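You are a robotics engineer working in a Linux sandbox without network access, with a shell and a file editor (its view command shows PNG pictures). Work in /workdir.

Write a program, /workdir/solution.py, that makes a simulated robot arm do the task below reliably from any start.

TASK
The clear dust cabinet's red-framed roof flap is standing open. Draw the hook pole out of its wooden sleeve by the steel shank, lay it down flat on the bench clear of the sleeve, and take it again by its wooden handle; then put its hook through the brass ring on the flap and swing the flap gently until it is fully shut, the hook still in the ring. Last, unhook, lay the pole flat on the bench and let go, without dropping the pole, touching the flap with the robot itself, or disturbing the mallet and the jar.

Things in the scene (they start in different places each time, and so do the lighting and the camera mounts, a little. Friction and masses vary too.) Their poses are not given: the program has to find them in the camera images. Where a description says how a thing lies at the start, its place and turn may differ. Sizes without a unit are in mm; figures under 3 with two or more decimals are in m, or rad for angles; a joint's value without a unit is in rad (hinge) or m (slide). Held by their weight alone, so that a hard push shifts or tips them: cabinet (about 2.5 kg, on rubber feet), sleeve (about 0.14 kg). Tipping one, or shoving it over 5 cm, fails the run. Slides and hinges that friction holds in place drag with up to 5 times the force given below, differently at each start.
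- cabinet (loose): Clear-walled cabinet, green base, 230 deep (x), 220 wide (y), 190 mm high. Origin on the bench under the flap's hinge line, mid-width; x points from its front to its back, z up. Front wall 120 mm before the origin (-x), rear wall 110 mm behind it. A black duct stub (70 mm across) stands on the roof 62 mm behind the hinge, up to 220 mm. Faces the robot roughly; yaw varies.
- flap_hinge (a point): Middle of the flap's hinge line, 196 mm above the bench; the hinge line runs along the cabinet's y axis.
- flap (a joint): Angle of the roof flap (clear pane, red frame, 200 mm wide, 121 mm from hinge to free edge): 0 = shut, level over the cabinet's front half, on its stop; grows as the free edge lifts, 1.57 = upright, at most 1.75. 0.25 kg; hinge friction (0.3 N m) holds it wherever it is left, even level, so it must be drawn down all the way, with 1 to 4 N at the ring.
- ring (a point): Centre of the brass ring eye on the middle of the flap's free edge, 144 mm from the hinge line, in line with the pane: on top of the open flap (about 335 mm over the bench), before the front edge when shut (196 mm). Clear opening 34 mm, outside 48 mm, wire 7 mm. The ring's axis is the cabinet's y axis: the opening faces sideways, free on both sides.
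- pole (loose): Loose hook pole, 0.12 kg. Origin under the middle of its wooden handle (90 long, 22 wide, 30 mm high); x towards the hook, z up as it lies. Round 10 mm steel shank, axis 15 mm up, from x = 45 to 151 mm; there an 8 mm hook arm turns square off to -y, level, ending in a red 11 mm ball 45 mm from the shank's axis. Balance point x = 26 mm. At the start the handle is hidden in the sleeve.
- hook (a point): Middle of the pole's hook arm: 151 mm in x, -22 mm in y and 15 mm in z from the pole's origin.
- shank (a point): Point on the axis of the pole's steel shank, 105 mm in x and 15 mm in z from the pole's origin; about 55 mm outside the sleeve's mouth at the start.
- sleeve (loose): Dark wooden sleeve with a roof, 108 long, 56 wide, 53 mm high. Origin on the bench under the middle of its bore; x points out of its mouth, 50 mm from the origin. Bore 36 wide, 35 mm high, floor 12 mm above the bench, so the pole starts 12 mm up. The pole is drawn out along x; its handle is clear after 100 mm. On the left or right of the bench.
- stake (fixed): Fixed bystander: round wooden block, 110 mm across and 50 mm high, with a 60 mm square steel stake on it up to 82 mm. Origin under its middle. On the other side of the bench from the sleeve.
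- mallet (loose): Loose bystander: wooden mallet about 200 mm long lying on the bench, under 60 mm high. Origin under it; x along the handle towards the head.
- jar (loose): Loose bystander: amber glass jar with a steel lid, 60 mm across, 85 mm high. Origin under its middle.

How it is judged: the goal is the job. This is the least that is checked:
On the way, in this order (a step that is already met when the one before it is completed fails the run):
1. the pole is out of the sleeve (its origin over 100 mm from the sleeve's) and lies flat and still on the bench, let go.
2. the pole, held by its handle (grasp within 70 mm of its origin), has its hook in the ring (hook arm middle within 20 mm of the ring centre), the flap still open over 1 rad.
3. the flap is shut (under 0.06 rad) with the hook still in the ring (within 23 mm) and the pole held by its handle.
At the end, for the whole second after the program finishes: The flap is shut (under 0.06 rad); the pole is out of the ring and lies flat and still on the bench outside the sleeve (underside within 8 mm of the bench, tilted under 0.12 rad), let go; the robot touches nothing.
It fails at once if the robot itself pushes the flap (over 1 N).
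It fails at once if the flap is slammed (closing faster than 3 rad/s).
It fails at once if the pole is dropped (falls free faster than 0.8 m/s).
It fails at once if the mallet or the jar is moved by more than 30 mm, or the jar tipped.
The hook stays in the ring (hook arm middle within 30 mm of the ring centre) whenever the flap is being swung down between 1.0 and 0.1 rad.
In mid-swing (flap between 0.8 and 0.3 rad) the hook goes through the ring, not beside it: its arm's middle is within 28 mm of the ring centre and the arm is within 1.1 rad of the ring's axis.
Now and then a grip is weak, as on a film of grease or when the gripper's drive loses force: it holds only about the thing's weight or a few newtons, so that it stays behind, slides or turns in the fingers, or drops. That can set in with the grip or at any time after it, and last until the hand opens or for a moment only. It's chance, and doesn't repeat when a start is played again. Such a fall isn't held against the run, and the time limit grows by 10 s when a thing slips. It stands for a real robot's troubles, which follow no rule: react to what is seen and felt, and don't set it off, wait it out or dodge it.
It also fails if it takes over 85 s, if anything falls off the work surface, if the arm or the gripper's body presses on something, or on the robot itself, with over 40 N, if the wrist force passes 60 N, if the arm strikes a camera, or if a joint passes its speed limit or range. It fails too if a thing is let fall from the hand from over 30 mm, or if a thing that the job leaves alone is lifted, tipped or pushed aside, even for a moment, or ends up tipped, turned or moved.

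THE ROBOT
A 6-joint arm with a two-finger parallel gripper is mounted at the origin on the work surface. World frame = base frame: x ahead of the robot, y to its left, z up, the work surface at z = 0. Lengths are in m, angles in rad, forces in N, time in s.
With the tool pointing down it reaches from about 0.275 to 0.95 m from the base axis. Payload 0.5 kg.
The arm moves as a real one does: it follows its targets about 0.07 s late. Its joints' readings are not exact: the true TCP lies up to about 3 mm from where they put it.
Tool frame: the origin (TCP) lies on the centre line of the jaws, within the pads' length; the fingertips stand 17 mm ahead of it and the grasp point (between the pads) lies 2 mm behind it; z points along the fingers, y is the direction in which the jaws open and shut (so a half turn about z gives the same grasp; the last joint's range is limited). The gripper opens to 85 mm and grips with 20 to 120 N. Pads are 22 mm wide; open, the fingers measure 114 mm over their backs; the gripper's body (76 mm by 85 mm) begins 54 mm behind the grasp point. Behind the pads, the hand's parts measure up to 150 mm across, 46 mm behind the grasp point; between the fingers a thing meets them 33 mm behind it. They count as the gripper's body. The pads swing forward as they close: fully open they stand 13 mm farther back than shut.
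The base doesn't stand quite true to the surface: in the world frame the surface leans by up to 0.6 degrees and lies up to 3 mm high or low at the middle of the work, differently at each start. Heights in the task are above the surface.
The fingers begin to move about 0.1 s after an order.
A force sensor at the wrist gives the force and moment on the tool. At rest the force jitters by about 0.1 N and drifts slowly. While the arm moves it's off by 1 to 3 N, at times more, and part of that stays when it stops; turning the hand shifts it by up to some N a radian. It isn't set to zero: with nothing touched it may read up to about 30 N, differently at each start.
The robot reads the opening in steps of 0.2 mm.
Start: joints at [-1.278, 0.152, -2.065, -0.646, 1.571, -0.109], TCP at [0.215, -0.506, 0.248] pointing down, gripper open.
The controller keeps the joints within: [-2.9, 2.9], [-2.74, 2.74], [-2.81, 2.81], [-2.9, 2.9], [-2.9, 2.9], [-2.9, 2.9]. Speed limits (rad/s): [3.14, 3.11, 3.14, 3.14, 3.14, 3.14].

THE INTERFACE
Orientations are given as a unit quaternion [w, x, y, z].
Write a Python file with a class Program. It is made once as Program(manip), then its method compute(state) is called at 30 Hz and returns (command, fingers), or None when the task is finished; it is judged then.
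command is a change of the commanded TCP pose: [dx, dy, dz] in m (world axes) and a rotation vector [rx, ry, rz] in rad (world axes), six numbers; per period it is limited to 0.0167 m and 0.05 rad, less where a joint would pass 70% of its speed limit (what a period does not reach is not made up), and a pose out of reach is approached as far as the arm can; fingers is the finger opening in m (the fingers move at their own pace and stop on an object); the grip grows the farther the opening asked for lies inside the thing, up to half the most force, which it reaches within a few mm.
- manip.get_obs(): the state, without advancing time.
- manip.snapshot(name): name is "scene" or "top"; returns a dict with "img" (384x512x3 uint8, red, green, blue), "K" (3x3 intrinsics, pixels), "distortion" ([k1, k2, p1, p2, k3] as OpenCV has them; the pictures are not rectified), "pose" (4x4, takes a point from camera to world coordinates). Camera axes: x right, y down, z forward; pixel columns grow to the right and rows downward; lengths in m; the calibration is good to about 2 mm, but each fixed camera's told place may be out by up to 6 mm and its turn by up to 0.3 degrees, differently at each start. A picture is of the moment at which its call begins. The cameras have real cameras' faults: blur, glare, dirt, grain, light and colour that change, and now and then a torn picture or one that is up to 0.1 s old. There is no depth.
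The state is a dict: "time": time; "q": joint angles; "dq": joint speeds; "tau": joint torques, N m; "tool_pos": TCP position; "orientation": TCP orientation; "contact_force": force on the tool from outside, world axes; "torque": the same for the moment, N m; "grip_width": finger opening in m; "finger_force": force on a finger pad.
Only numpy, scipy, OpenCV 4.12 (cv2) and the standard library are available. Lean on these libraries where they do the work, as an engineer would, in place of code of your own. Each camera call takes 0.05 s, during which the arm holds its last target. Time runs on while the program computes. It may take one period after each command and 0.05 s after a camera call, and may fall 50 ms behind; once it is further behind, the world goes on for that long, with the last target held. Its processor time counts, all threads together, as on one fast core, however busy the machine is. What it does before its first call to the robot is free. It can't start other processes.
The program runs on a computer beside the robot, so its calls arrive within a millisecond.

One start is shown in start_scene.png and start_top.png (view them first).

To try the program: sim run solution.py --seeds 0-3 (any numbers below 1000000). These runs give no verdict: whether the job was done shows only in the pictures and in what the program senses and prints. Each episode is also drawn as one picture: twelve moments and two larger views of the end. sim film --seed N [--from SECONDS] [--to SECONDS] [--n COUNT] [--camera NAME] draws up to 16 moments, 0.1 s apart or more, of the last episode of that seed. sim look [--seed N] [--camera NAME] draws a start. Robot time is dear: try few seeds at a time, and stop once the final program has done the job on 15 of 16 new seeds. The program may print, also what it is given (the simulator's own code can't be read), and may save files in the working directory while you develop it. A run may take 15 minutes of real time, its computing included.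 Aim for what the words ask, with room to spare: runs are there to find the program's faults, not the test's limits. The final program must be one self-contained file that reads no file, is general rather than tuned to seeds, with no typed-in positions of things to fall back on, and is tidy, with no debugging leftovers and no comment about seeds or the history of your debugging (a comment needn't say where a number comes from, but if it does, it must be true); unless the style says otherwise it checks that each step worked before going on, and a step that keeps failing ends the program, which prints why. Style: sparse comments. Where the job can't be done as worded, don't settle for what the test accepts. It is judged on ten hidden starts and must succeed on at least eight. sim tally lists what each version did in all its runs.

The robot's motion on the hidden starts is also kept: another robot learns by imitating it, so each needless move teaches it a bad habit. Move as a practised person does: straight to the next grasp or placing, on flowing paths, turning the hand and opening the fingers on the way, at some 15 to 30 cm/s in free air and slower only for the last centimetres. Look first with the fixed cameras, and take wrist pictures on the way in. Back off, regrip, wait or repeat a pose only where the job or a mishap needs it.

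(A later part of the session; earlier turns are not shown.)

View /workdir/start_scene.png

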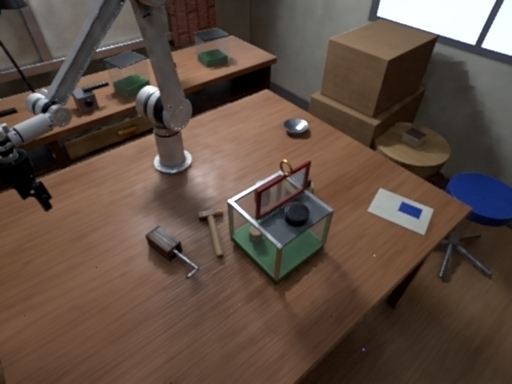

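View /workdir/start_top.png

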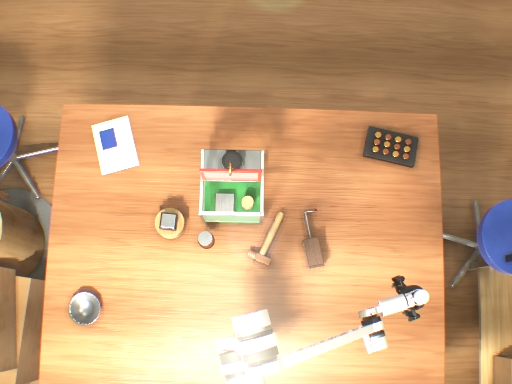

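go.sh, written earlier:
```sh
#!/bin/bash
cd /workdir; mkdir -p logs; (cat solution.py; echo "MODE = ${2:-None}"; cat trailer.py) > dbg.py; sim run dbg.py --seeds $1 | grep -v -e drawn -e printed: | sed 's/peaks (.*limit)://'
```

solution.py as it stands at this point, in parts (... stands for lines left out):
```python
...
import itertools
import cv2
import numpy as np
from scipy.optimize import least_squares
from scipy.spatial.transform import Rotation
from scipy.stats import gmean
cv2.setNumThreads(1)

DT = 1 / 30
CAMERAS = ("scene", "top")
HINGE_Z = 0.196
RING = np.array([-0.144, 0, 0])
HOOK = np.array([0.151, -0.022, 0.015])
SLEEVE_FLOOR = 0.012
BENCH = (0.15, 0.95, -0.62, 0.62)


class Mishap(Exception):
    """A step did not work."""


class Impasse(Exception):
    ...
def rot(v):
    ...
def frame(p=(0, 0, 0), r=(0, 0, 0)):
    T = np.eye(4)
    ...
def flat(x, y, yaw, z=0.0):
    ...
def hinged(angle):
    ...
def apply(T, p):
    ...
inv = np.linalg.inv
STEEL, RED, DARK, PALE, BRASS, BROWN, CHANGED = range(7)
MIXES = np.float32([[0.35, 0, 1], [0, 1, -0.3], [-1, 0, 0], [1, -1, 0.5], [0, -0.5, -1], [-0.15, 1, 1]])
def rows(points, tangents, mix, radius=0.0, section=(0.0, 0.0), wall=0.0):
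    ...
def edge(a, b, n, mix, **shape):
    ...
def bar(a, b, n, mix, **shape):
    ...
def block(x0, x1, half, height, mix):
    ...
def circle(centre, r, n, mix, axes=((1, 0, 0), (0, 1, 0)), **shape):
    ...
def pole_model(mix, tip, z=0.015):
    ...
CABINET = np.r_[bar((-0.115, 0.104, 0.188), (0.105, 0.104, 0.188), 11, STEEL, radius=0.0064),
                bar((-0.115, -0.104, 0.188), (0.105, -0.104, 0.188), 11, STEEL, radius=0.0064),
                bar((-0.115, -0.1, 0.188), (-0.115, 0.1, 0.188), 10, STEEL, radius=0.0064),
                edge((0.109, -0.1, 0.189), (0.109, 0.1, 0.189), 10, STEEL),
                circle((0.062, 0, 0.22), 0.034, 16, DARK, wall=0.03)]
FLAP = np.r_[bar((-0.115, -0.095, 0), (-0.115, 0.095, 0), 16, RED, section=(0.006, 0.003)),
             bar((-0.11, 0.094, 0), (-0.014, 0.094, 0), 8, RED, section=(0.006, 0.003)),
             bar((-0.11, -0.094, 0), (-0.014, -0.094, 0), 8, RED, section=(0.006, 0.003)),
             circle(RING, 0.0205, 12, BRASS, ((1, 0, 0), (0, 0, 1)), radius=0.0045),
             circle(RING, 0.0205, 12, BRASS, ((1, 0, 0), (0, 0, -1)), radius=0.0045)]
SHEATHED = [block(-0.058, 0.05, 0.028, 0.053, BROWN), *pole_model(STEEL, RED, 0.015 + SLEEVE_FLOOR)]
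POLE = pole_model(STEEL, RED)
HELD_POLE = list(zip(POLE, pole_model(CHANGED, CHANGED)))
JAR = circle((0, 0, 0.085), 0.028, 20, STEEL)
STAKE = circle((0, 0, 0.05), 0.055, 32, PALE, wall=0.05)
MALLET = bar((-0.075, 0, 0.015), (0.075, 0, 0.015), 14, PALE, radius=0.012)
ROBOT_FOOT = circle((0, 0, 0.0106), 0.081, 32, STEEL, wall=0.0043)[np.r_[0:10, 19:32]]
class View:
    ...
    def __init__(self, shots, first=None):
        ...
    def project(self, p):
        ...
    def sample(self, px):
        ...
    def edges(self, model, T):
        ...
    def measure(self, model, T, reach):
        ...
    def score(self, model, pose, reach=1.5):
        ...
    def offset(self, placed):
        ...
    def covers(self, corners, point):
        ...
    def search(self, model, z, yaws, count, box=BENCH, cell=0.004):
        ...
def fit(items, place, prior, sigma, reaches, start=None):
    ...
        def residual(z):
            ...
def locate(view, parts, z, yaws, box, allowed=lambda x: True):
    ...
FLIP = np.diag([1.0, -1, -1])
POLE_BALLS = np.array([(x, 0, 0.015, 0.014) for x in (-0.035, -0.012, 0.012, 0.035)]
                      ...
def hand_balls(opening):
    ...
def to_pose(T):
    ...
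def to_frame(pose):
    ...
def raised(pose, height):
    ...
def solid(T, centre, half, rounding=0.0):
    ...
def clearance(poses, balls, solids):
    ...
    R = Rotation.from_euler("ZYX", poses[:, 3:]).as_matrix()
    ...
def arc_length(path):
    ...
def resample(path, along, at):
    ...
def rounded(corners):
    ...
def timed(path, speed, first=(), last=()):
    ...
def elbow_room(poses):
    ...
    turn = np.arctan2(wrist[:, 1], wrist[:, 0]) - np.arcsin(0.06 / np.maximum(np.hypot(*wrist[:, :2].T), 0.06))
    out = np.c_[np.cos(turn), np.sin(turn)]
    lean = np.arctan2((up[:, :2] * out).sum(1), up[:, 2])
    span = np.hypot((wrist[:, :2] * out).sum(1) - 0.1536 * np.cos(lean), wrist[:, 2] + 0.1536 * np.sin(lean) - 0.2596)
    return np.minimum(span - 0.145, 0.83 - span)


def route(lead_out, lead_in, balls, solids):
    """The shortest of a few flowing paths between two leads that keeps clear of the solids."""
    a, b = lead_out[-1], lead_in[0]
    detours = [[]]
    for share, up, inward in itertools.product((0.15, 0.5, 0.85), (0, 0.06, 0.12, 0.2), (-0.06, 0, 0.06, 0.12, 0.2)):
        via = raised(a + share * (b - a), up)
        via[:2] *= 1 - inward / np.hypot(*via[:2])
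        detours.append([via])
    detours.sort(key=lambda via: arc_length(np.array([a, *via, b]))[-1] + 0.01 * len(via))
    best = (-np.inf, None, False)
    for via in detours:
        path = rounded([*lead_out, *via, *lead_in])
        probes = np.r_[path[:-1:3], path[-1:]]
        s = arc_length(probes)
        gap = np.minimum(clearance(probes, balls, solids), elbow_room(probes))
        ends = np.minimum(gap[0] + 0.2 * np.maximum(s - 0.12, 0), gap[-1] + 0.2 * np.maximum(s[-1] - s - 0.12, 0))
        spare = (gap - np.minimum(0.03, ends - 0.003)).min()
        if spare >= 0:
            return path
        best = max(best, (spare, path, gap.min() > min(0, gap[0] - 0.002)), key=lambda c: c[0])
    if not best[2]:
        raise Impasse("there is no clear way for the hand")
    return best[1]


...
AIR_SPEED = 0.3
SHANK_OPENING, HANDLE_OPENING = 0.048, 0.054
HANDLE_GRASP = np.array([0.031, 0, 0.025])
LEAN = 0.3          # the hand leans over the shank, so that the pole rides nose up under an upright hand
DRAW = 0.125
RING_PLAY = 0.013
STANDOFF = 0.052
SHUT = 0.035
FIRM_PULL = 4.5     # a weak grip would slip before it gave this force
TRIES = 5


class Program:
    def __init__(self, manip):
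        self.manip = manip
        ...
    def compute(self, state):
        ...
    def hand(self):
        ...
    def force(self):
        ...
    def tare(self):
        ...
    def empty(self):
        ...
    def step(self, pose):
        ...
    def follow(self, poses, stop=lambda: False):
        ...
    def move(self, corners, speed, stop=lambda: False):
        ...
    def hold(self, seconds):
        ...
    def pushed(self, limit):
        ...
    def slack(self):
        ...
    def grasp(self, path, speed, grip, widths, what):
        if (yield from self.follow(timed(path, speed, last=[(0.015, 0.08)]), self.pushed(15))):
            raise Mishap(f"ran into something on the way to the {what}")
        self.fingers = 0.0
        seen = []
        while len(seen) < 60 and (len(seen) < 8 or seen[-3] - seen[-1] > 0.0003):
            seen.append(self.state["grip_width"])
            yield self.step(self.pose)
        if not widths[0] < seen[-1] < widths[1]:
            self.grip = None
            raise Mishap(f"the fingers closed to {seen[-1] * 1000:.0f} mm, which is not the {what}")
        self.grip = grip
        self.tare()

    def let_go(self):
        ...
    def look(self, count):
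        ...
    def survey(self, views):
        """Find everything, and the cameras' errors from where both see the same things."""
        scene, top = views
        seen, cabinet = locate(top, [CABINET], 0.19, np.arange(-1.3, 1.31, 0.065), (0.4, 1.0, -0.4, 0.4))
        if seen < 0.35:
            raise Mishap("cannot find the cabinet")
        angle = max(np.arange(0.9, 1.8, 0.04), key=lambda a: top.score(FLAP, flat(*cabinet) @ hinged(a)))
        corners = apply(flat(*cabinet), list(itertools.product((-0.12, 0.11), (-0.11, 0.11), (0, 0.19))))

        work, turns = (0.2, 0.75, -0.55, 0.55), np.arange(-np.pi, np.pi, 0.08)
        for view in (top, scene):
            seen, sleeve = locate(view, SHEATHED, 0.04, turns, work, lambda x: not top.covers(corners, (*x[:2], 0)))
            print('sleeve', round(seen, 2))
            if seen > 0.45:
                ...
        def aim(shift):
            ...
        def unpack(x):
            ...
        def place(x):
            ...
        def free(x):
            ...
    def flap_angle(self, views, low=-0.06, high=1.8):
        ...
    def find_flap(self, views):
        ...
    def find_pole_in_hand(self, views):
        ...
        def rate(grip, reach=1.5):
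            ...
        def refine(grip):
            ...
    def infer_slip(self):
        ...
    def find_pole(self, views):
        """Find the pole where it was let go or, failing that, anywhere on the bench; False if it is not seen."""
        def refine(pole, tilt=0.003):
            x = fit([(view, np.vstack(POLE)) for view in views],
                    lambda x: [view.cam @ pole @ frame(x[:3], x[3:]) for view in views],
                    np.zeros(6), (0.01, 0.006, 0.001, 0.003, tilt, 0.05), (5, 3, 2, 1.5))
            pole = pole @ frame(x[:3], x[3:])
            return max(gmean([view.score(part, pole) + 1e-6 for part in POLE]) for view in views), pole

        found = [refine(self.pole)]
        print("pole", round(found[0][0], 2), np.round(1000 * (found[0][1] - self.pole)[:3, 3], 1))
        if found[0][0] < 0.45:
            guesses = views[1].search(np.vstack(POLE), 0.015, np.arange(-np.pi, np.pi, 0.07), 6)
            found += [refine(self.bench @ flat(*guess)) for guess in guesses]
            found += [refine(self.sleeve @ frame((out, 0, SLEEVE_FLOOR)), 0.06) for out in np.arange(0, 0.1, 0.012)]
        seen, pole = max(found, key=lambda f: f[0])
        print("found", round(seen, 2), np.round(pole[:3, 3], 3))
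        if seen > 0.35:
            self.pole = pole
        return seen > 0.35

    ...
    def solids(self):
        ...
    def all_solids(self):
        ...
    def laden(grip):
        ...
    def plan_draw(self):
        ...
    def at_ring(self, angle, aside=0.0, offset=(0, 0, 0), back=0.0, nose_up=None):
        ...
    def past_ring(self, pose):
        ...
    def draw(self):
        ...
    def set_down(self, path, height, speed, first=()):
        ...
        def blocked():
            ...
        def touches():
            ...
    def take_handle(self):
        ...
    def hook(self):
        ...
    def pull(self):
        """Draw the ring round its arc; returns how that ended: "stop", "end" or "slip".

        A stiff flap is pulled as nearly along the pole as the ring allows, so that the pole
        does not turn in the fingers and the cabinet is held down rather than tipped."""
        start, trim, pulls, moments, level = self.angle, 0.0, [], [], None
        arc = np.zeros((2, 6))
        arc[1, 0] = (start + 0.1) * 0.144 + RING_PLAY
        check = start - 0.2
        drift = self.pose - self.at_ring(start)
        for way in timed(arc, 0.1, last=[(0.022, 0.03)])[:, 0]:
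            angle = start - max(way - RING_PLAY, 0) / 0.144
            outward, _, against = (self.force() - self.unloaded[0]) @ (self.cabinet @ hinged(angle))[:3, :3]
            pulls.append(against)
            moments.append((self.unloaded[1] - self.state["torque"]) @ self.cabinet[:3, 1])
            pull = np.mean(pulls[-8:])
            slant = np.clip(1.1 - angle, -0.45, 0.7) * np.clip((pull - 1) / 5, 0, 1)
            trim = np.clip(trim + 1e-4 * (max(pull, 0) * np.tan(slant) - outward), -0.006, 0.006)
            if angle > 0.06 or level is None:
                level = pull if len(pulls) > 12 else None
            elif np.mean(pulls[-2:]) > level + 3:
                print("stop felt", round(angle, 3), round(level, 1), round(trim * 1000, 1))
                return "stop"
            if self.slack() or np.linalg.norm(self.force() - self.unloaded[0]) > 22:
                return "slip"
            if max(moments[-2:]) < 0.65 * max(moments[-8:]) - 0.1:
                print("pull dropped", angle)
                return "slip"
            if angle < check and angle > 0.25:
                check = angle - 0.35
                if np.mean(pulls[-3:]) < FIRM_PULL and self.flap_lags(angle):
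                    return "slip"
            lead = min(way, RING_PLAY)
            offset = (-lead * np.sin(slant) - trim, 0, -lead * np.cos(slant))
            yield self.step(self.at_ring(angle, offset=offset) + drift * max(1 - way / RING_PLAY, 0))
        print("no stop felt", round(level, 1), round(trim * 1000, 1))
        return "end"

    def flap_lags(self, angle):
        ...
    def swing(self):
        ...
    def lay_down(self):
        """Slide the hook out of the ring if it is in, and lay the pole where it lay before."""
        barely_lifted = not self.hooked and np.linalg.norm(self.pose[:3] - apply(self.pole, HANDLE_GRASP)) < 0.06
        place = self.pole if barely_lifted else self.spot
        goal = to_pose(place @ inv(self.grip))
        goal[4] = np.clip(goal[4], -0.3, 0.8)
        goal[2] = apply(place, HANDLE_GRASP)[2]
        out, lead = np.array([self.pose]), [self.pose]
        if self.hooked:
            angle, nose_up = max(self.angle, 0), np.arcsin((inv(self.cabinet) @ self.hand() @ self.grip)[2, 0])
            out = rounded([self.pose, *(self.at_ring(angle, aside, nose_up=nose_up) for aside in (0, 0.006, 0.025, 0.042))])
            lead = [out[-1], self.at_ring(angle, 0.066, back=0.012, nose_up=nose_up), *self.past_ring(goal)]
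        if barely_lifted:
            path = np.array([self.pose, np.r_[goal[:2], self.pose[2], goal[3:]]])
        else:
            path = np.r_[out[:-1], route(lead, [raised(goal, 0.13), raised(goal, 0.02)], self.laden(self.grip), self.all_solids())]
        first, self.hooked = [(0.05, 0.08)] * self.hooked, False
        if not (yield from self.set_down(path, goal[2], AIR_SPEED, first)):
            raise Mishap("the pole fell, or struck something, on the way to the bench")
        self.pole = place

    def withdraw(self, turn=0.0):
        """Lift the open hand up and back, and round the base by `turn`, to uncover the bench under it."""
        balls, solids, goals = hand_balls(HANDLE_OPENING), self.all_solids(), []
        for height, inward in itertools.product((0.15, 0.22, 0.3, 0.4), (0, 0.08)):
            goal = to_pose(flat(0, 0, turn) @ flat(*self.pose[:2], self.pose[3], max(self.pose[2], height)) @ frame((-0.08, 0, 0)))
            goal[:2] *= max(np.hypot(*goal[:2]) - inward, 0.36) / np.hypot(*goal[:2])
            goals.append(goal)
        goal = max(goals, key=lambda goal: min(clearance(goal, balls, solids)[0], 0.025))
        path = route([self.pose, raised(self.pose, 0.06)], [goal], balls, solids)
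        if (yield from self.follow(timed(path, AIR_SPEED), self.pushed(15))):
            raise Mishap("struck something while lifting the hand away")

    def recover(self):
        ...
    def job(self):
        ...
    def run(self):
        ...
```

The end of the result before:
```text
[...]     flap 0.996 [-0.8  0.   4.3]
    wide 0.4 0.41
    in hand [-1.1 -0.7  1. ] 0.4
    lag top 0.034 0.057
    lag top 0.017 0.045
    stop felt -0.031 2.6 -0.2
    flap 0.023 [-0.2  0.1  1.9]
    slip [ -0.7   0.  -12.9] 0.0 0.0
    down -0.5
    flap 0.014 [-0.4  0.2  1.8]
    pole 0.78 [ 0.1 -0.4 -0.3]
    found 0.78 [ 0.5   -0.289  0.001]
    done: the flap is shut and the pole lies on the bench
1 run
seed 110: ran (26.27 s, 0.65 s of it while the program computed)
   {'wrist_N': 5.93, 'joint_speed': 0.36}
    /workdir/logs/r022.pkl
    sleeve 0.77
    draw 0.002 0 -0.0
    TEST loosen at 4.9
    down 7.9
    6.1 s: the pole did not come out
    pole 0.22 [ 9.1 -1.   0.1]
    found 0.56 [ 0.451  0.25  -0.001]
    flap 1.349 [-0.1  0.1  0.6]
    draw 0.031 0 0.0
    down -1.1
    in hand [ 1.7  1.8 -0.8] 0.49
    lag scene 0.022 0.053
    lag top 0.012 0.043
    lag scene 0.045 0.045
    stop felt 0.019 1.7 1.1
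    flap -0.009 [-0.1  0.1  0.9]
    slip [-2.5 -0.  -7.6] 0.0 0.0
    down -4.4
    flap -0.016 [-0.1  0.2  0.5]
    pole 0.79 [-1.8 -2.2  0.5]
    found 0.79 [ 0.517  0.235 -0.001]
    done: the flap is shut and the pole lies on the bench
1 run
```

```bash
cd /workdir; python3 plot.py 20 10.5 15.5; sim film --seed 108 --from 11.2 --to 15 --n 12
```

View /workdir/pics/p.png

```text
picture: /workdir/pics/part_1_108.png
```

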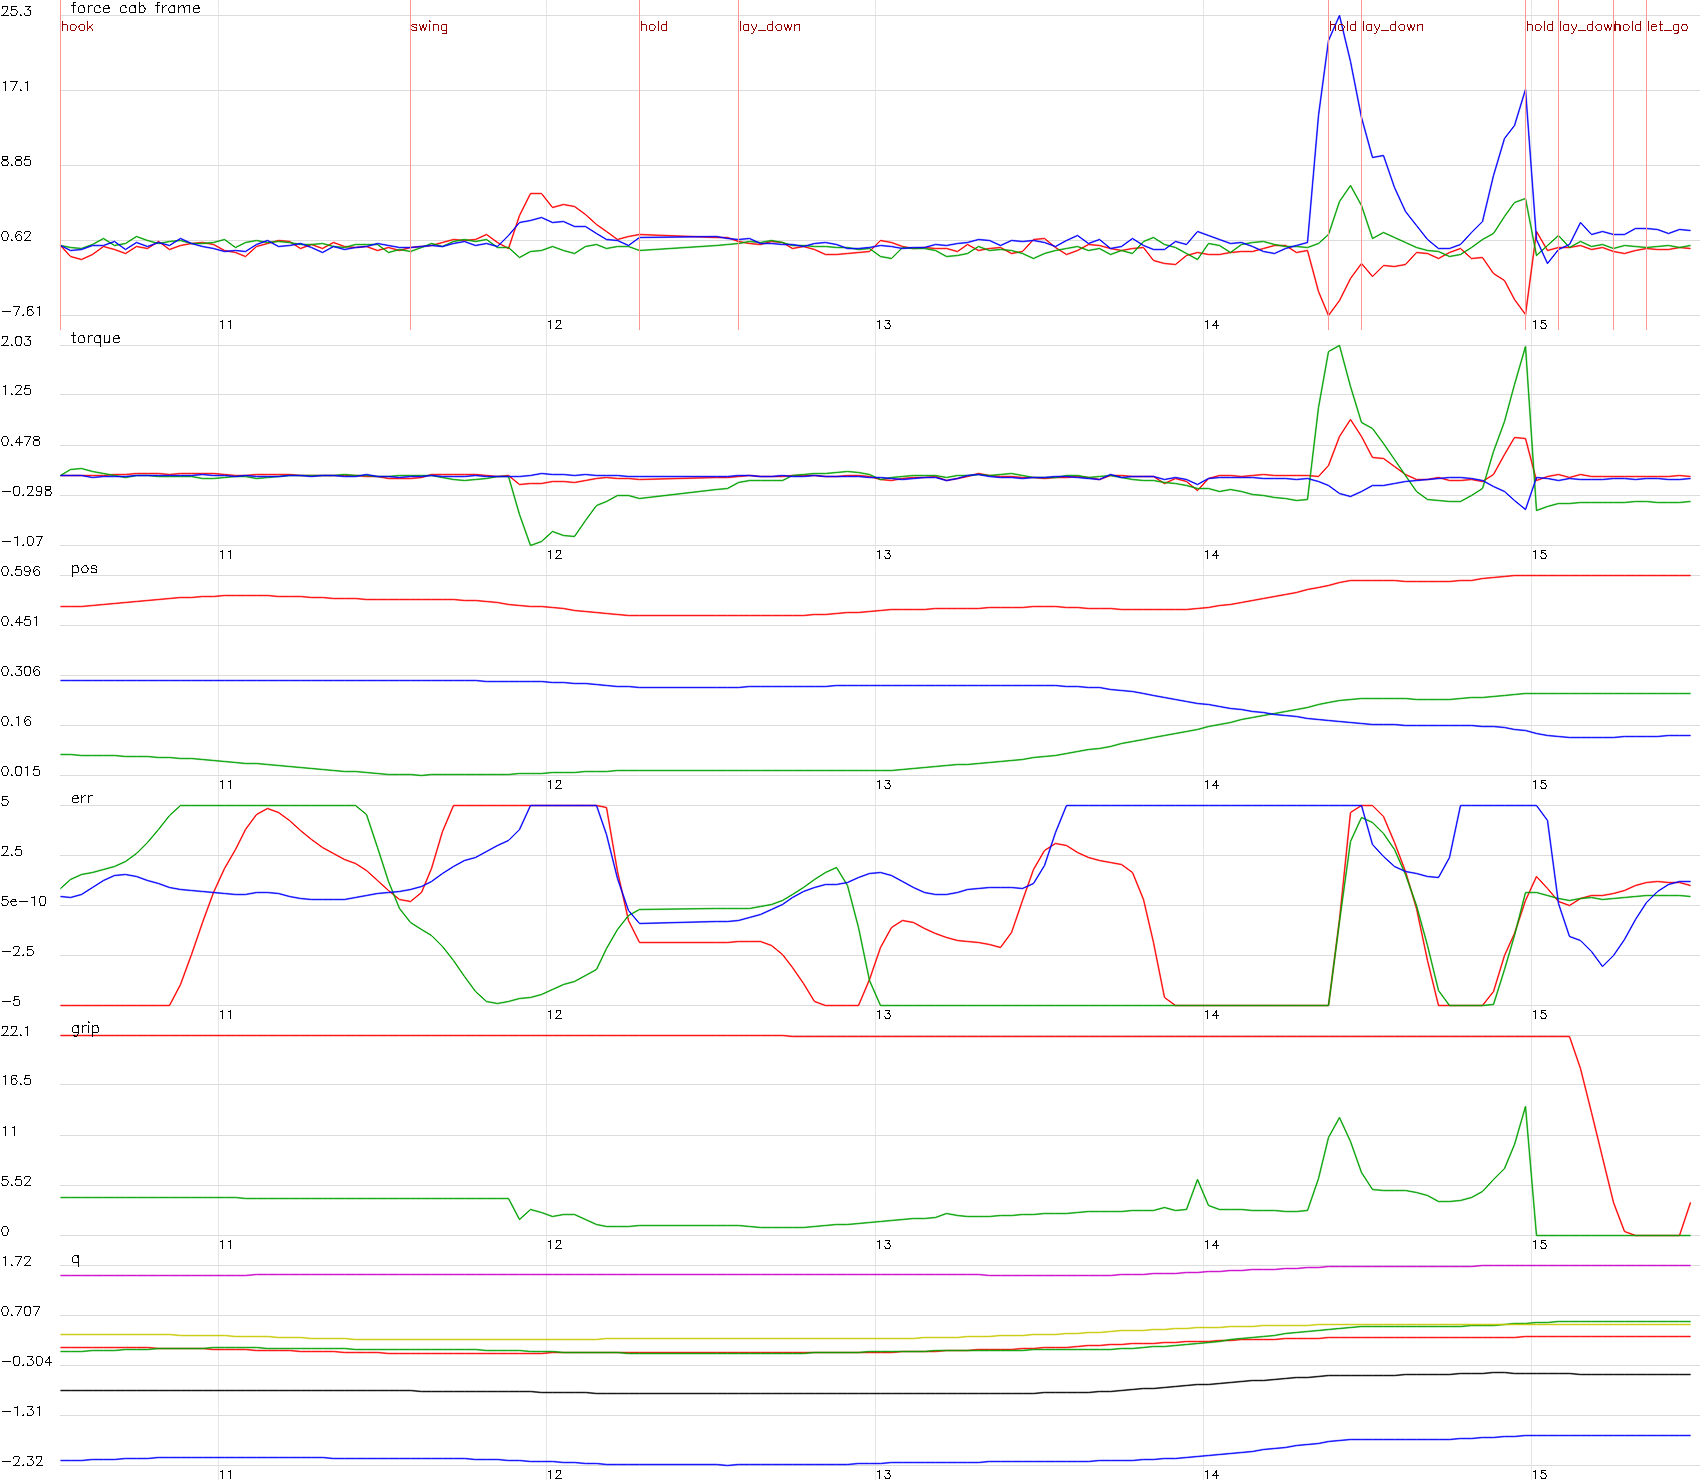

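View /workdir/pics/part_1_108.png

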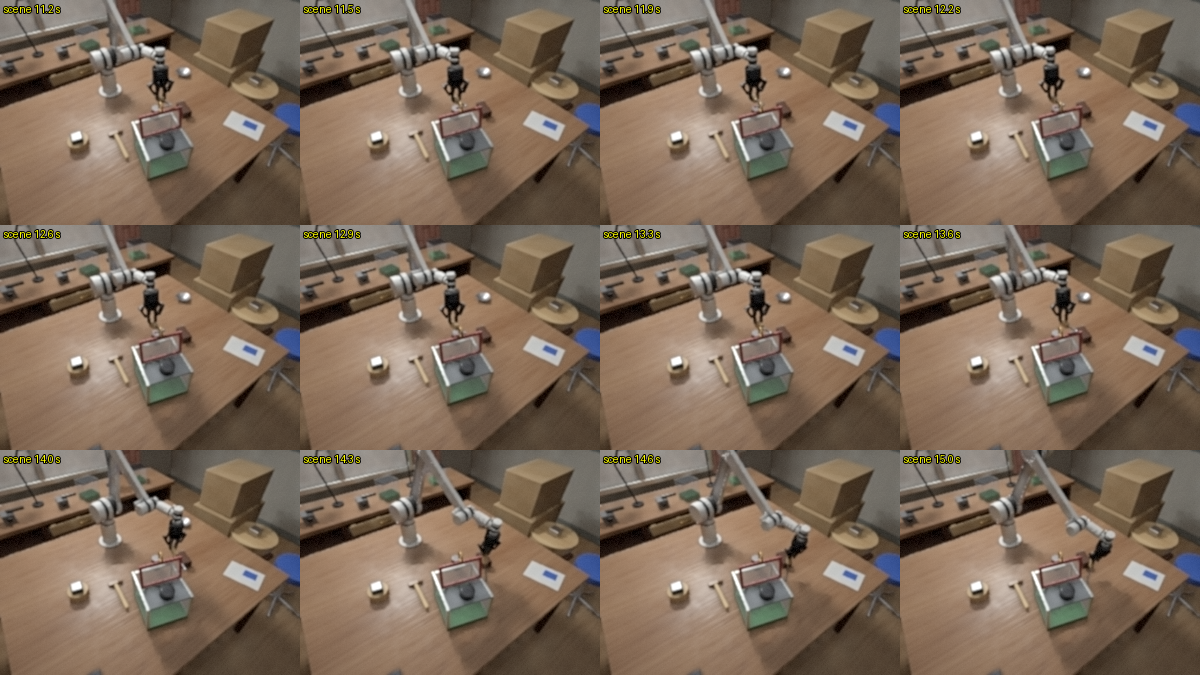

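```bash
cd /workdir; python3 - <<'E'
s=open('solution.py').read()
def rep(a,b):
    global s
    assert s.count(a)==1,(a,s.count(a)); s=s.replace(a,b)
def between(a,b,new):
    global s
    i=s.index(a); j=s.index(b,i); s=s[:i]+new+s[j:]
rep("FIRM_PULL = 4.5 ","FIRM_PULL = 6.0 ")
rep('''                check = angle - 0.35
                if np.mean(pulls[-3:]) < FIRM_PULL and self.flap_lags(angle):
''','''                doubtful, check = start - angle < 0.3 or pull < FIRM_PULL, angle - 0.35
                if doubtful and self.flap_lags(angle):
''')
rep("check = start - 0.2","check = start - 0.19")
between("        if barely_lifted:\n","        self.pole = place",'''        first, self.hooked = [(0.05, 0.08)] * self.hooked, False
        balls, solids = self.laden(self.grip), self.all_solids()
        if barely_lifted:
            path = np.array([self.pose, np.r_[goal[:2], self.pose[2], goal[3:]]])
        elif inv(self.grip)[0, 3] < 0.01:
            balls = np.vstack([self.laden(frame(r=(0, droop, 0)) @ self.grip) for droop in (0, 0.7, 1.4)])
            above = raised(goal, 0.2) + np.r_[0.07 * place[:2, 0], 0, 0, 0, 0]
            path = np.r_[out[:-1], route(lead, [above], balls, solids, strict=False)]
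            yield from self.follow(timed(path, 0.2, first), self.empty)
            yield from self.drag_down(goal)
            path, first = np.array([self.pose, np.r_[goal[:2], self.pose[2], goal[3:]]]), ()
        else:
            path = np.r_[out[:-1], route(lead, [raised(goal, 0.13), raised(goal, 0.02)], balls, solids)]
        if not (yield from self.set_down(path, goal[2], AIR_SPEED, first)):
            raise Mishap("the pole fell, or struck something, on the way to the bench")
''')
rep('''    def withdraw(self''','''    def drag_down(self, goal):
        """Lower a pole that is held off its balance and may droop: once its hook rests, draw the hand back."""
        zero, resting = self.force()[2], False
        for _ in range(240):
            if self.empty() or self.pose[2] < goal[2] + 0.025:
                return
            lift = self.force()[2] - zero
            resting = resting or lift > 2.5 or self.pose[2] < goal[2] + 0.08
            back = (goal - self.pose)[:2] * resting
            back *= min(1, 0.0025 / (np.hypot(*back) + 1e-9))
            yield self.step(self.pose + np.r_[back, -0.002 * np.clip(1 - lift / 8, -0.3, 1), 0, 0, 0])

    def withdraw(self''')
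rep("def route(lead_out, lead_in, balls, solids):","def route(lead_out, lead_in, balls, solids, strict=True):")
rep("    if not best[2]:","    if strict and not best[2]:")
rep('''            found += [refine(self.bench @ flat(*guess)) for guess in guesses]''','''            found += [refine(self.bench @ flat(*guess)) for guess in guesses
                      if not views[1].covers(apply(self.cabinet, CABINET_CORNERS), apply(flat(*guess), HOOK))]''')
rep("np.arange(-np.pi, np.pi, 0.07), 6)","np.arange(-np.pi, np.pi, 0.07), 10)")
rep("apply(flat(*cabinet), list(itertools.product((-0.12, 0.11), (-0.11, 0.11), (0, 0.19))))","apply(flat(*cabinet), CABINET_CORNERS)")
rep("SLEEVE_FLOOR = 0.012\n","CABINET_CORNERS = list(itertools.product((-0.12, 0.11), (-0.11, 0.11), (0, 0.19)))\nSLEEVE_FLOOR = 0.012\n")
rep('''        if not widths[0] < seen[-1] < widths[1]:
            self.grip = None
''','''        if not widths[0] < seen[-1] < widths[1]:
''')
open('solution.py','w').write(s)
E
./go.sh 108 "('hook',0.1,4,1,99)"; ./go.sh 200-207
```

```text
seed 108: ran (35.38 s, 0.42 s of it while the program computed)
   {'wrist_N': 15.9, 'joint_speed': 0.32}
    /workdir/logs/r023.pkl
    sleeve 0.76
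    draw 0.088 0 0.0
    down -0.2
    TEST loosen at 8.4167
    in hand [-1.5 -2.1  1. ] 0.5
    lag top 0.141 0.062
    lag scene 0.215 0.02
    flap 1.357 [0.  0.  1.2]
    slip [  4.8  -0.  -41.3] 0.017 26.5
    12.3 s: the flap does not follow the hook
    down 3.4
    pole 0.84 [-0.1  0.5 -0.1]
    found 0.84 [0.601 0.25  0.001]
    flap 1.359 [-0.1  0.1  1. ]
    in hand [-2.5 -2.3  0.2] 0.51
    lag top 0.002 0.065
    lag top 0.062 0.094
    no stop felt 5.8 -1.2
    flap -0.008 [ 0.4  0.1 -0. ]
    slip [ -3.9  -0.  -22.8] -0.062 3.3
    down -0.6
    flap -0.012 [0.3 0.1 1. ]
    pole 0.8 [-0.9  1.8  0. ]
    found 0.8 [0.6   0.252 0.001]
    done: the flap is shut and the pole lies on the bench
1 run
seed 200: ran (20.54 s, 0.46 s of it while the program computed)
   {'wrist_N': 9.56, 'joint_speed': 0.26}
    /workdir/logs/r024.pkl
    sleeve 0.77
    draw 0.045 0 0.0
    down -0.2
    in hand [-2.   0.8  0.3] 0.65
    lag scene 0.102 0.05
    lag top 0.035 0.047
    lag top 0.029 0.05
    stop felt -0.052 1.8 0.4
    flap -0.027 [ 0.1 -0.2  4.6]
    slip [ -1.   -0.  -16.4] -0.011 0.4
    down -1.0
    flap -0.026 [ 0.3 -0.2  3.7]
    pole 0.82 [ 1.8  0.1 -0.1]
    found 0.82 [ 0.526 -0.271  0.001]
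    done: the flap is shut and the pole lies on the bench
seed 201: ran (20.97 s, 0.3 s of it while the program computed)
   {'wrist_N': 8.87, 'joint_speed': 0.28}
    /workdir/logs/r026.pkl
    sleeve 0.72
    draw 0.075 0 0.0
    down -0.8
    in hand [ 1.  -1.7 -1.8] 0.48
    lag scene 0.043 0.049
    lag top 0.31 0.043
    lag scene 0.054 0.02
    lag top 0.039 0.043
    stop felt -0.063 2.5 -0.5
    flap 0.009 [-0.1  0.4  0.1]
    slip [ -0.7  -0.  -18. ] -0.024 0.8
    down -0.9
    flap 0.012 [ 0.1  0.2 -0.2]
    pole 0.75 [-0.3 -0.7 -0.1]
    found 0.75 [ 0.589 -0.302 -0.002]
    done: the flap is shut and the pole lies on the bench
seed 202: ran (21.41 s, 0.34 s of it while the program computed)
   {'wrist_N': 10.93, 'joint_speed': 0.37}
    /workdir/logs/r025.pkl
    sleeve 0.57
    draw 0.17 0 -0.0
    down -1.8
    in hand [ 0.8  0.7 -4.4] 0.48
    lag top 0.019 0.063
    lag top 0.046 0.085
    no stop felt 6.0 0.5
    flap 0.01 [-0.  -0.  -0.2]
    slip [ -5.9  -0.  -22.9] -0.063 3.9
    down -0.9
    flap 0.011 [ 0.1  0.1 -2.4]
    pole 0.62 [-1.6  2.1 -0.2]
    found 0.62 [ 0.443 -0.498 -0.   ]
    done: the flap is shut and the pole lies on the bench
seed 203: ran (21.82 s, 0.38 s of it while the program computed)
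   {'wrist_N': 10.21, 'joint_speed': 0.3}
    /workdir/logs/r027.pkl
    sleeve 0.74
    draw 0.04 0 -0.15
    down -1.1
    in hand [-0.8 -0.6  1.1] 0.49
    lag top 0.007 0.064
    lag top 0.007 0.066
    stop felt -0.049 5.5 0.1
    flap 0.014 [-0.  -0.3  9.7]
    slip [ -5.1   0.  -13.8] 0.0 0.0
    down -0.5
    flap 0.01 [-0.1 -0.4  9.5]
    pole 0.81 [ 0.6  0.4 -0.5]
    found 0.81 [ 0.639 -0.21   0.001]
    done: the flap is shut and the pole lies on the bench
seed 204: ran (21.99 s, 0.76 s of it while the program computed)
   {'wrist_N': 12.42, 'joint_speed': 0.28}
    /workdir/logs/r028.pkl
    sleeve 0.64
    draw 0.016 -0.15 -0.45
    down -1.3
    wide 0.35 0.35
    in hand [ 3.1  1.3 -3.1] 0.35
    lag top 0.213 0.061
    lag scene 0.052 0.02
    lag top 0.049 0.067
    lag scene 0.105 0.07
    stop felt -0.086 4.9 -0.9
    flap 0.026 [-0.1 -0.3  7.6]
    slip [ -3.8   0.  -18.6] -0.03 1.6
    down -1.0
    flap 0.032 [ 0.3 -0.5  9.4]
    pole 0.69 [-2.  -2.9 -0.2]
    found 0.69 [ 0.511 -0.212  0.001]
    done: the flap is shut and the pole lies on the bench
seed 205: ran (21.94 s, 0.53 s of it while the program computed)
   {'wrist_N': 10.44, 'joint_speed': 0.29}
    /workdir/logs/r029.pkl
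    sleeve 0.73
    draw 0.228 0 -0.0
    down -0.2
    in hand [ 1.   2.5 -4. ] 0.46
    lag top 0.014 0.066
    lag top 0.02 0.075
    lag top 0.047 0.092
    stop felt -0.075 5.5 -2.2
    flap 0.026 [0.3 0.1 0.5]
    slip [ -3.1   0.  -18. ] -0.025 1.2
    down -0.8
    flap 0.018 [ 0.3  0.2 -0.8]
    pole 0.83 [-2.8 -4.2 -0.2]
    found 0.83 [ 0.531 -0.406  0.001]
    done: the flap is shut and the pole lies on the bench
seed 206: ran (21.95 s, 0.65 s of it while the program computed)
   {'wrist_N': 14.8, 'joint_speed': 0.29}
    /workdir/logs/r030.pkl
    sleeve 0.71
    draw 0.124 0 0.0
    down -0.2
    in hand [-2.  -2.1 -1.9] 0.46
    lag scene 0.09 0.058
    lag top 0.053 0.099
    stop felt -0.09 6.2 -0.2
    flap 0.006 [-0.7 -0.1  1.2]
    slip [ -5.6  -0.  -20.8] -0.048 3.1
    down -0.9
    flap -0.005 [-0.6 -0.2  1.9]
    pole 0.81 [-1.4 -1.2  0.5]
    found 0.81 [0.432 0.322 0.   ]
    done: the flap is shut and the pole lies on the bench
seed 207: ran (22.75 s, 0.95 s of it while the program computed)
   {'wrist_N': 7.5, 'joint_speed': 0.35}
    /workdir/logs/r031.pkl
    sleeve 0.69
    draw 0.004 0 -0.0
    down -2.4
    in hand [-1.  -0.8 -1.1] 0.54
    lag scene 0.059 0.052
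    lag top 0.007 0.04
    lag top 0.012 0.042
    lag scene 0.056 0.037
    stop felt -0.035 3.1 -0.9
    flap 0.004 [ 0.1 -0.1  4.4]
    slip [ -0.4  -0.  -14. ] 0.0 0.0
    down 0.5
    flap 0.008 [0.1 0.1 2.7]
    pole 0.86 [-0.6  1.3 -0.9]
    found 0.86 [ 0.608 -0.17  -0.001]
    done: the flap is shut and the pole lies on the bench
8 run
```

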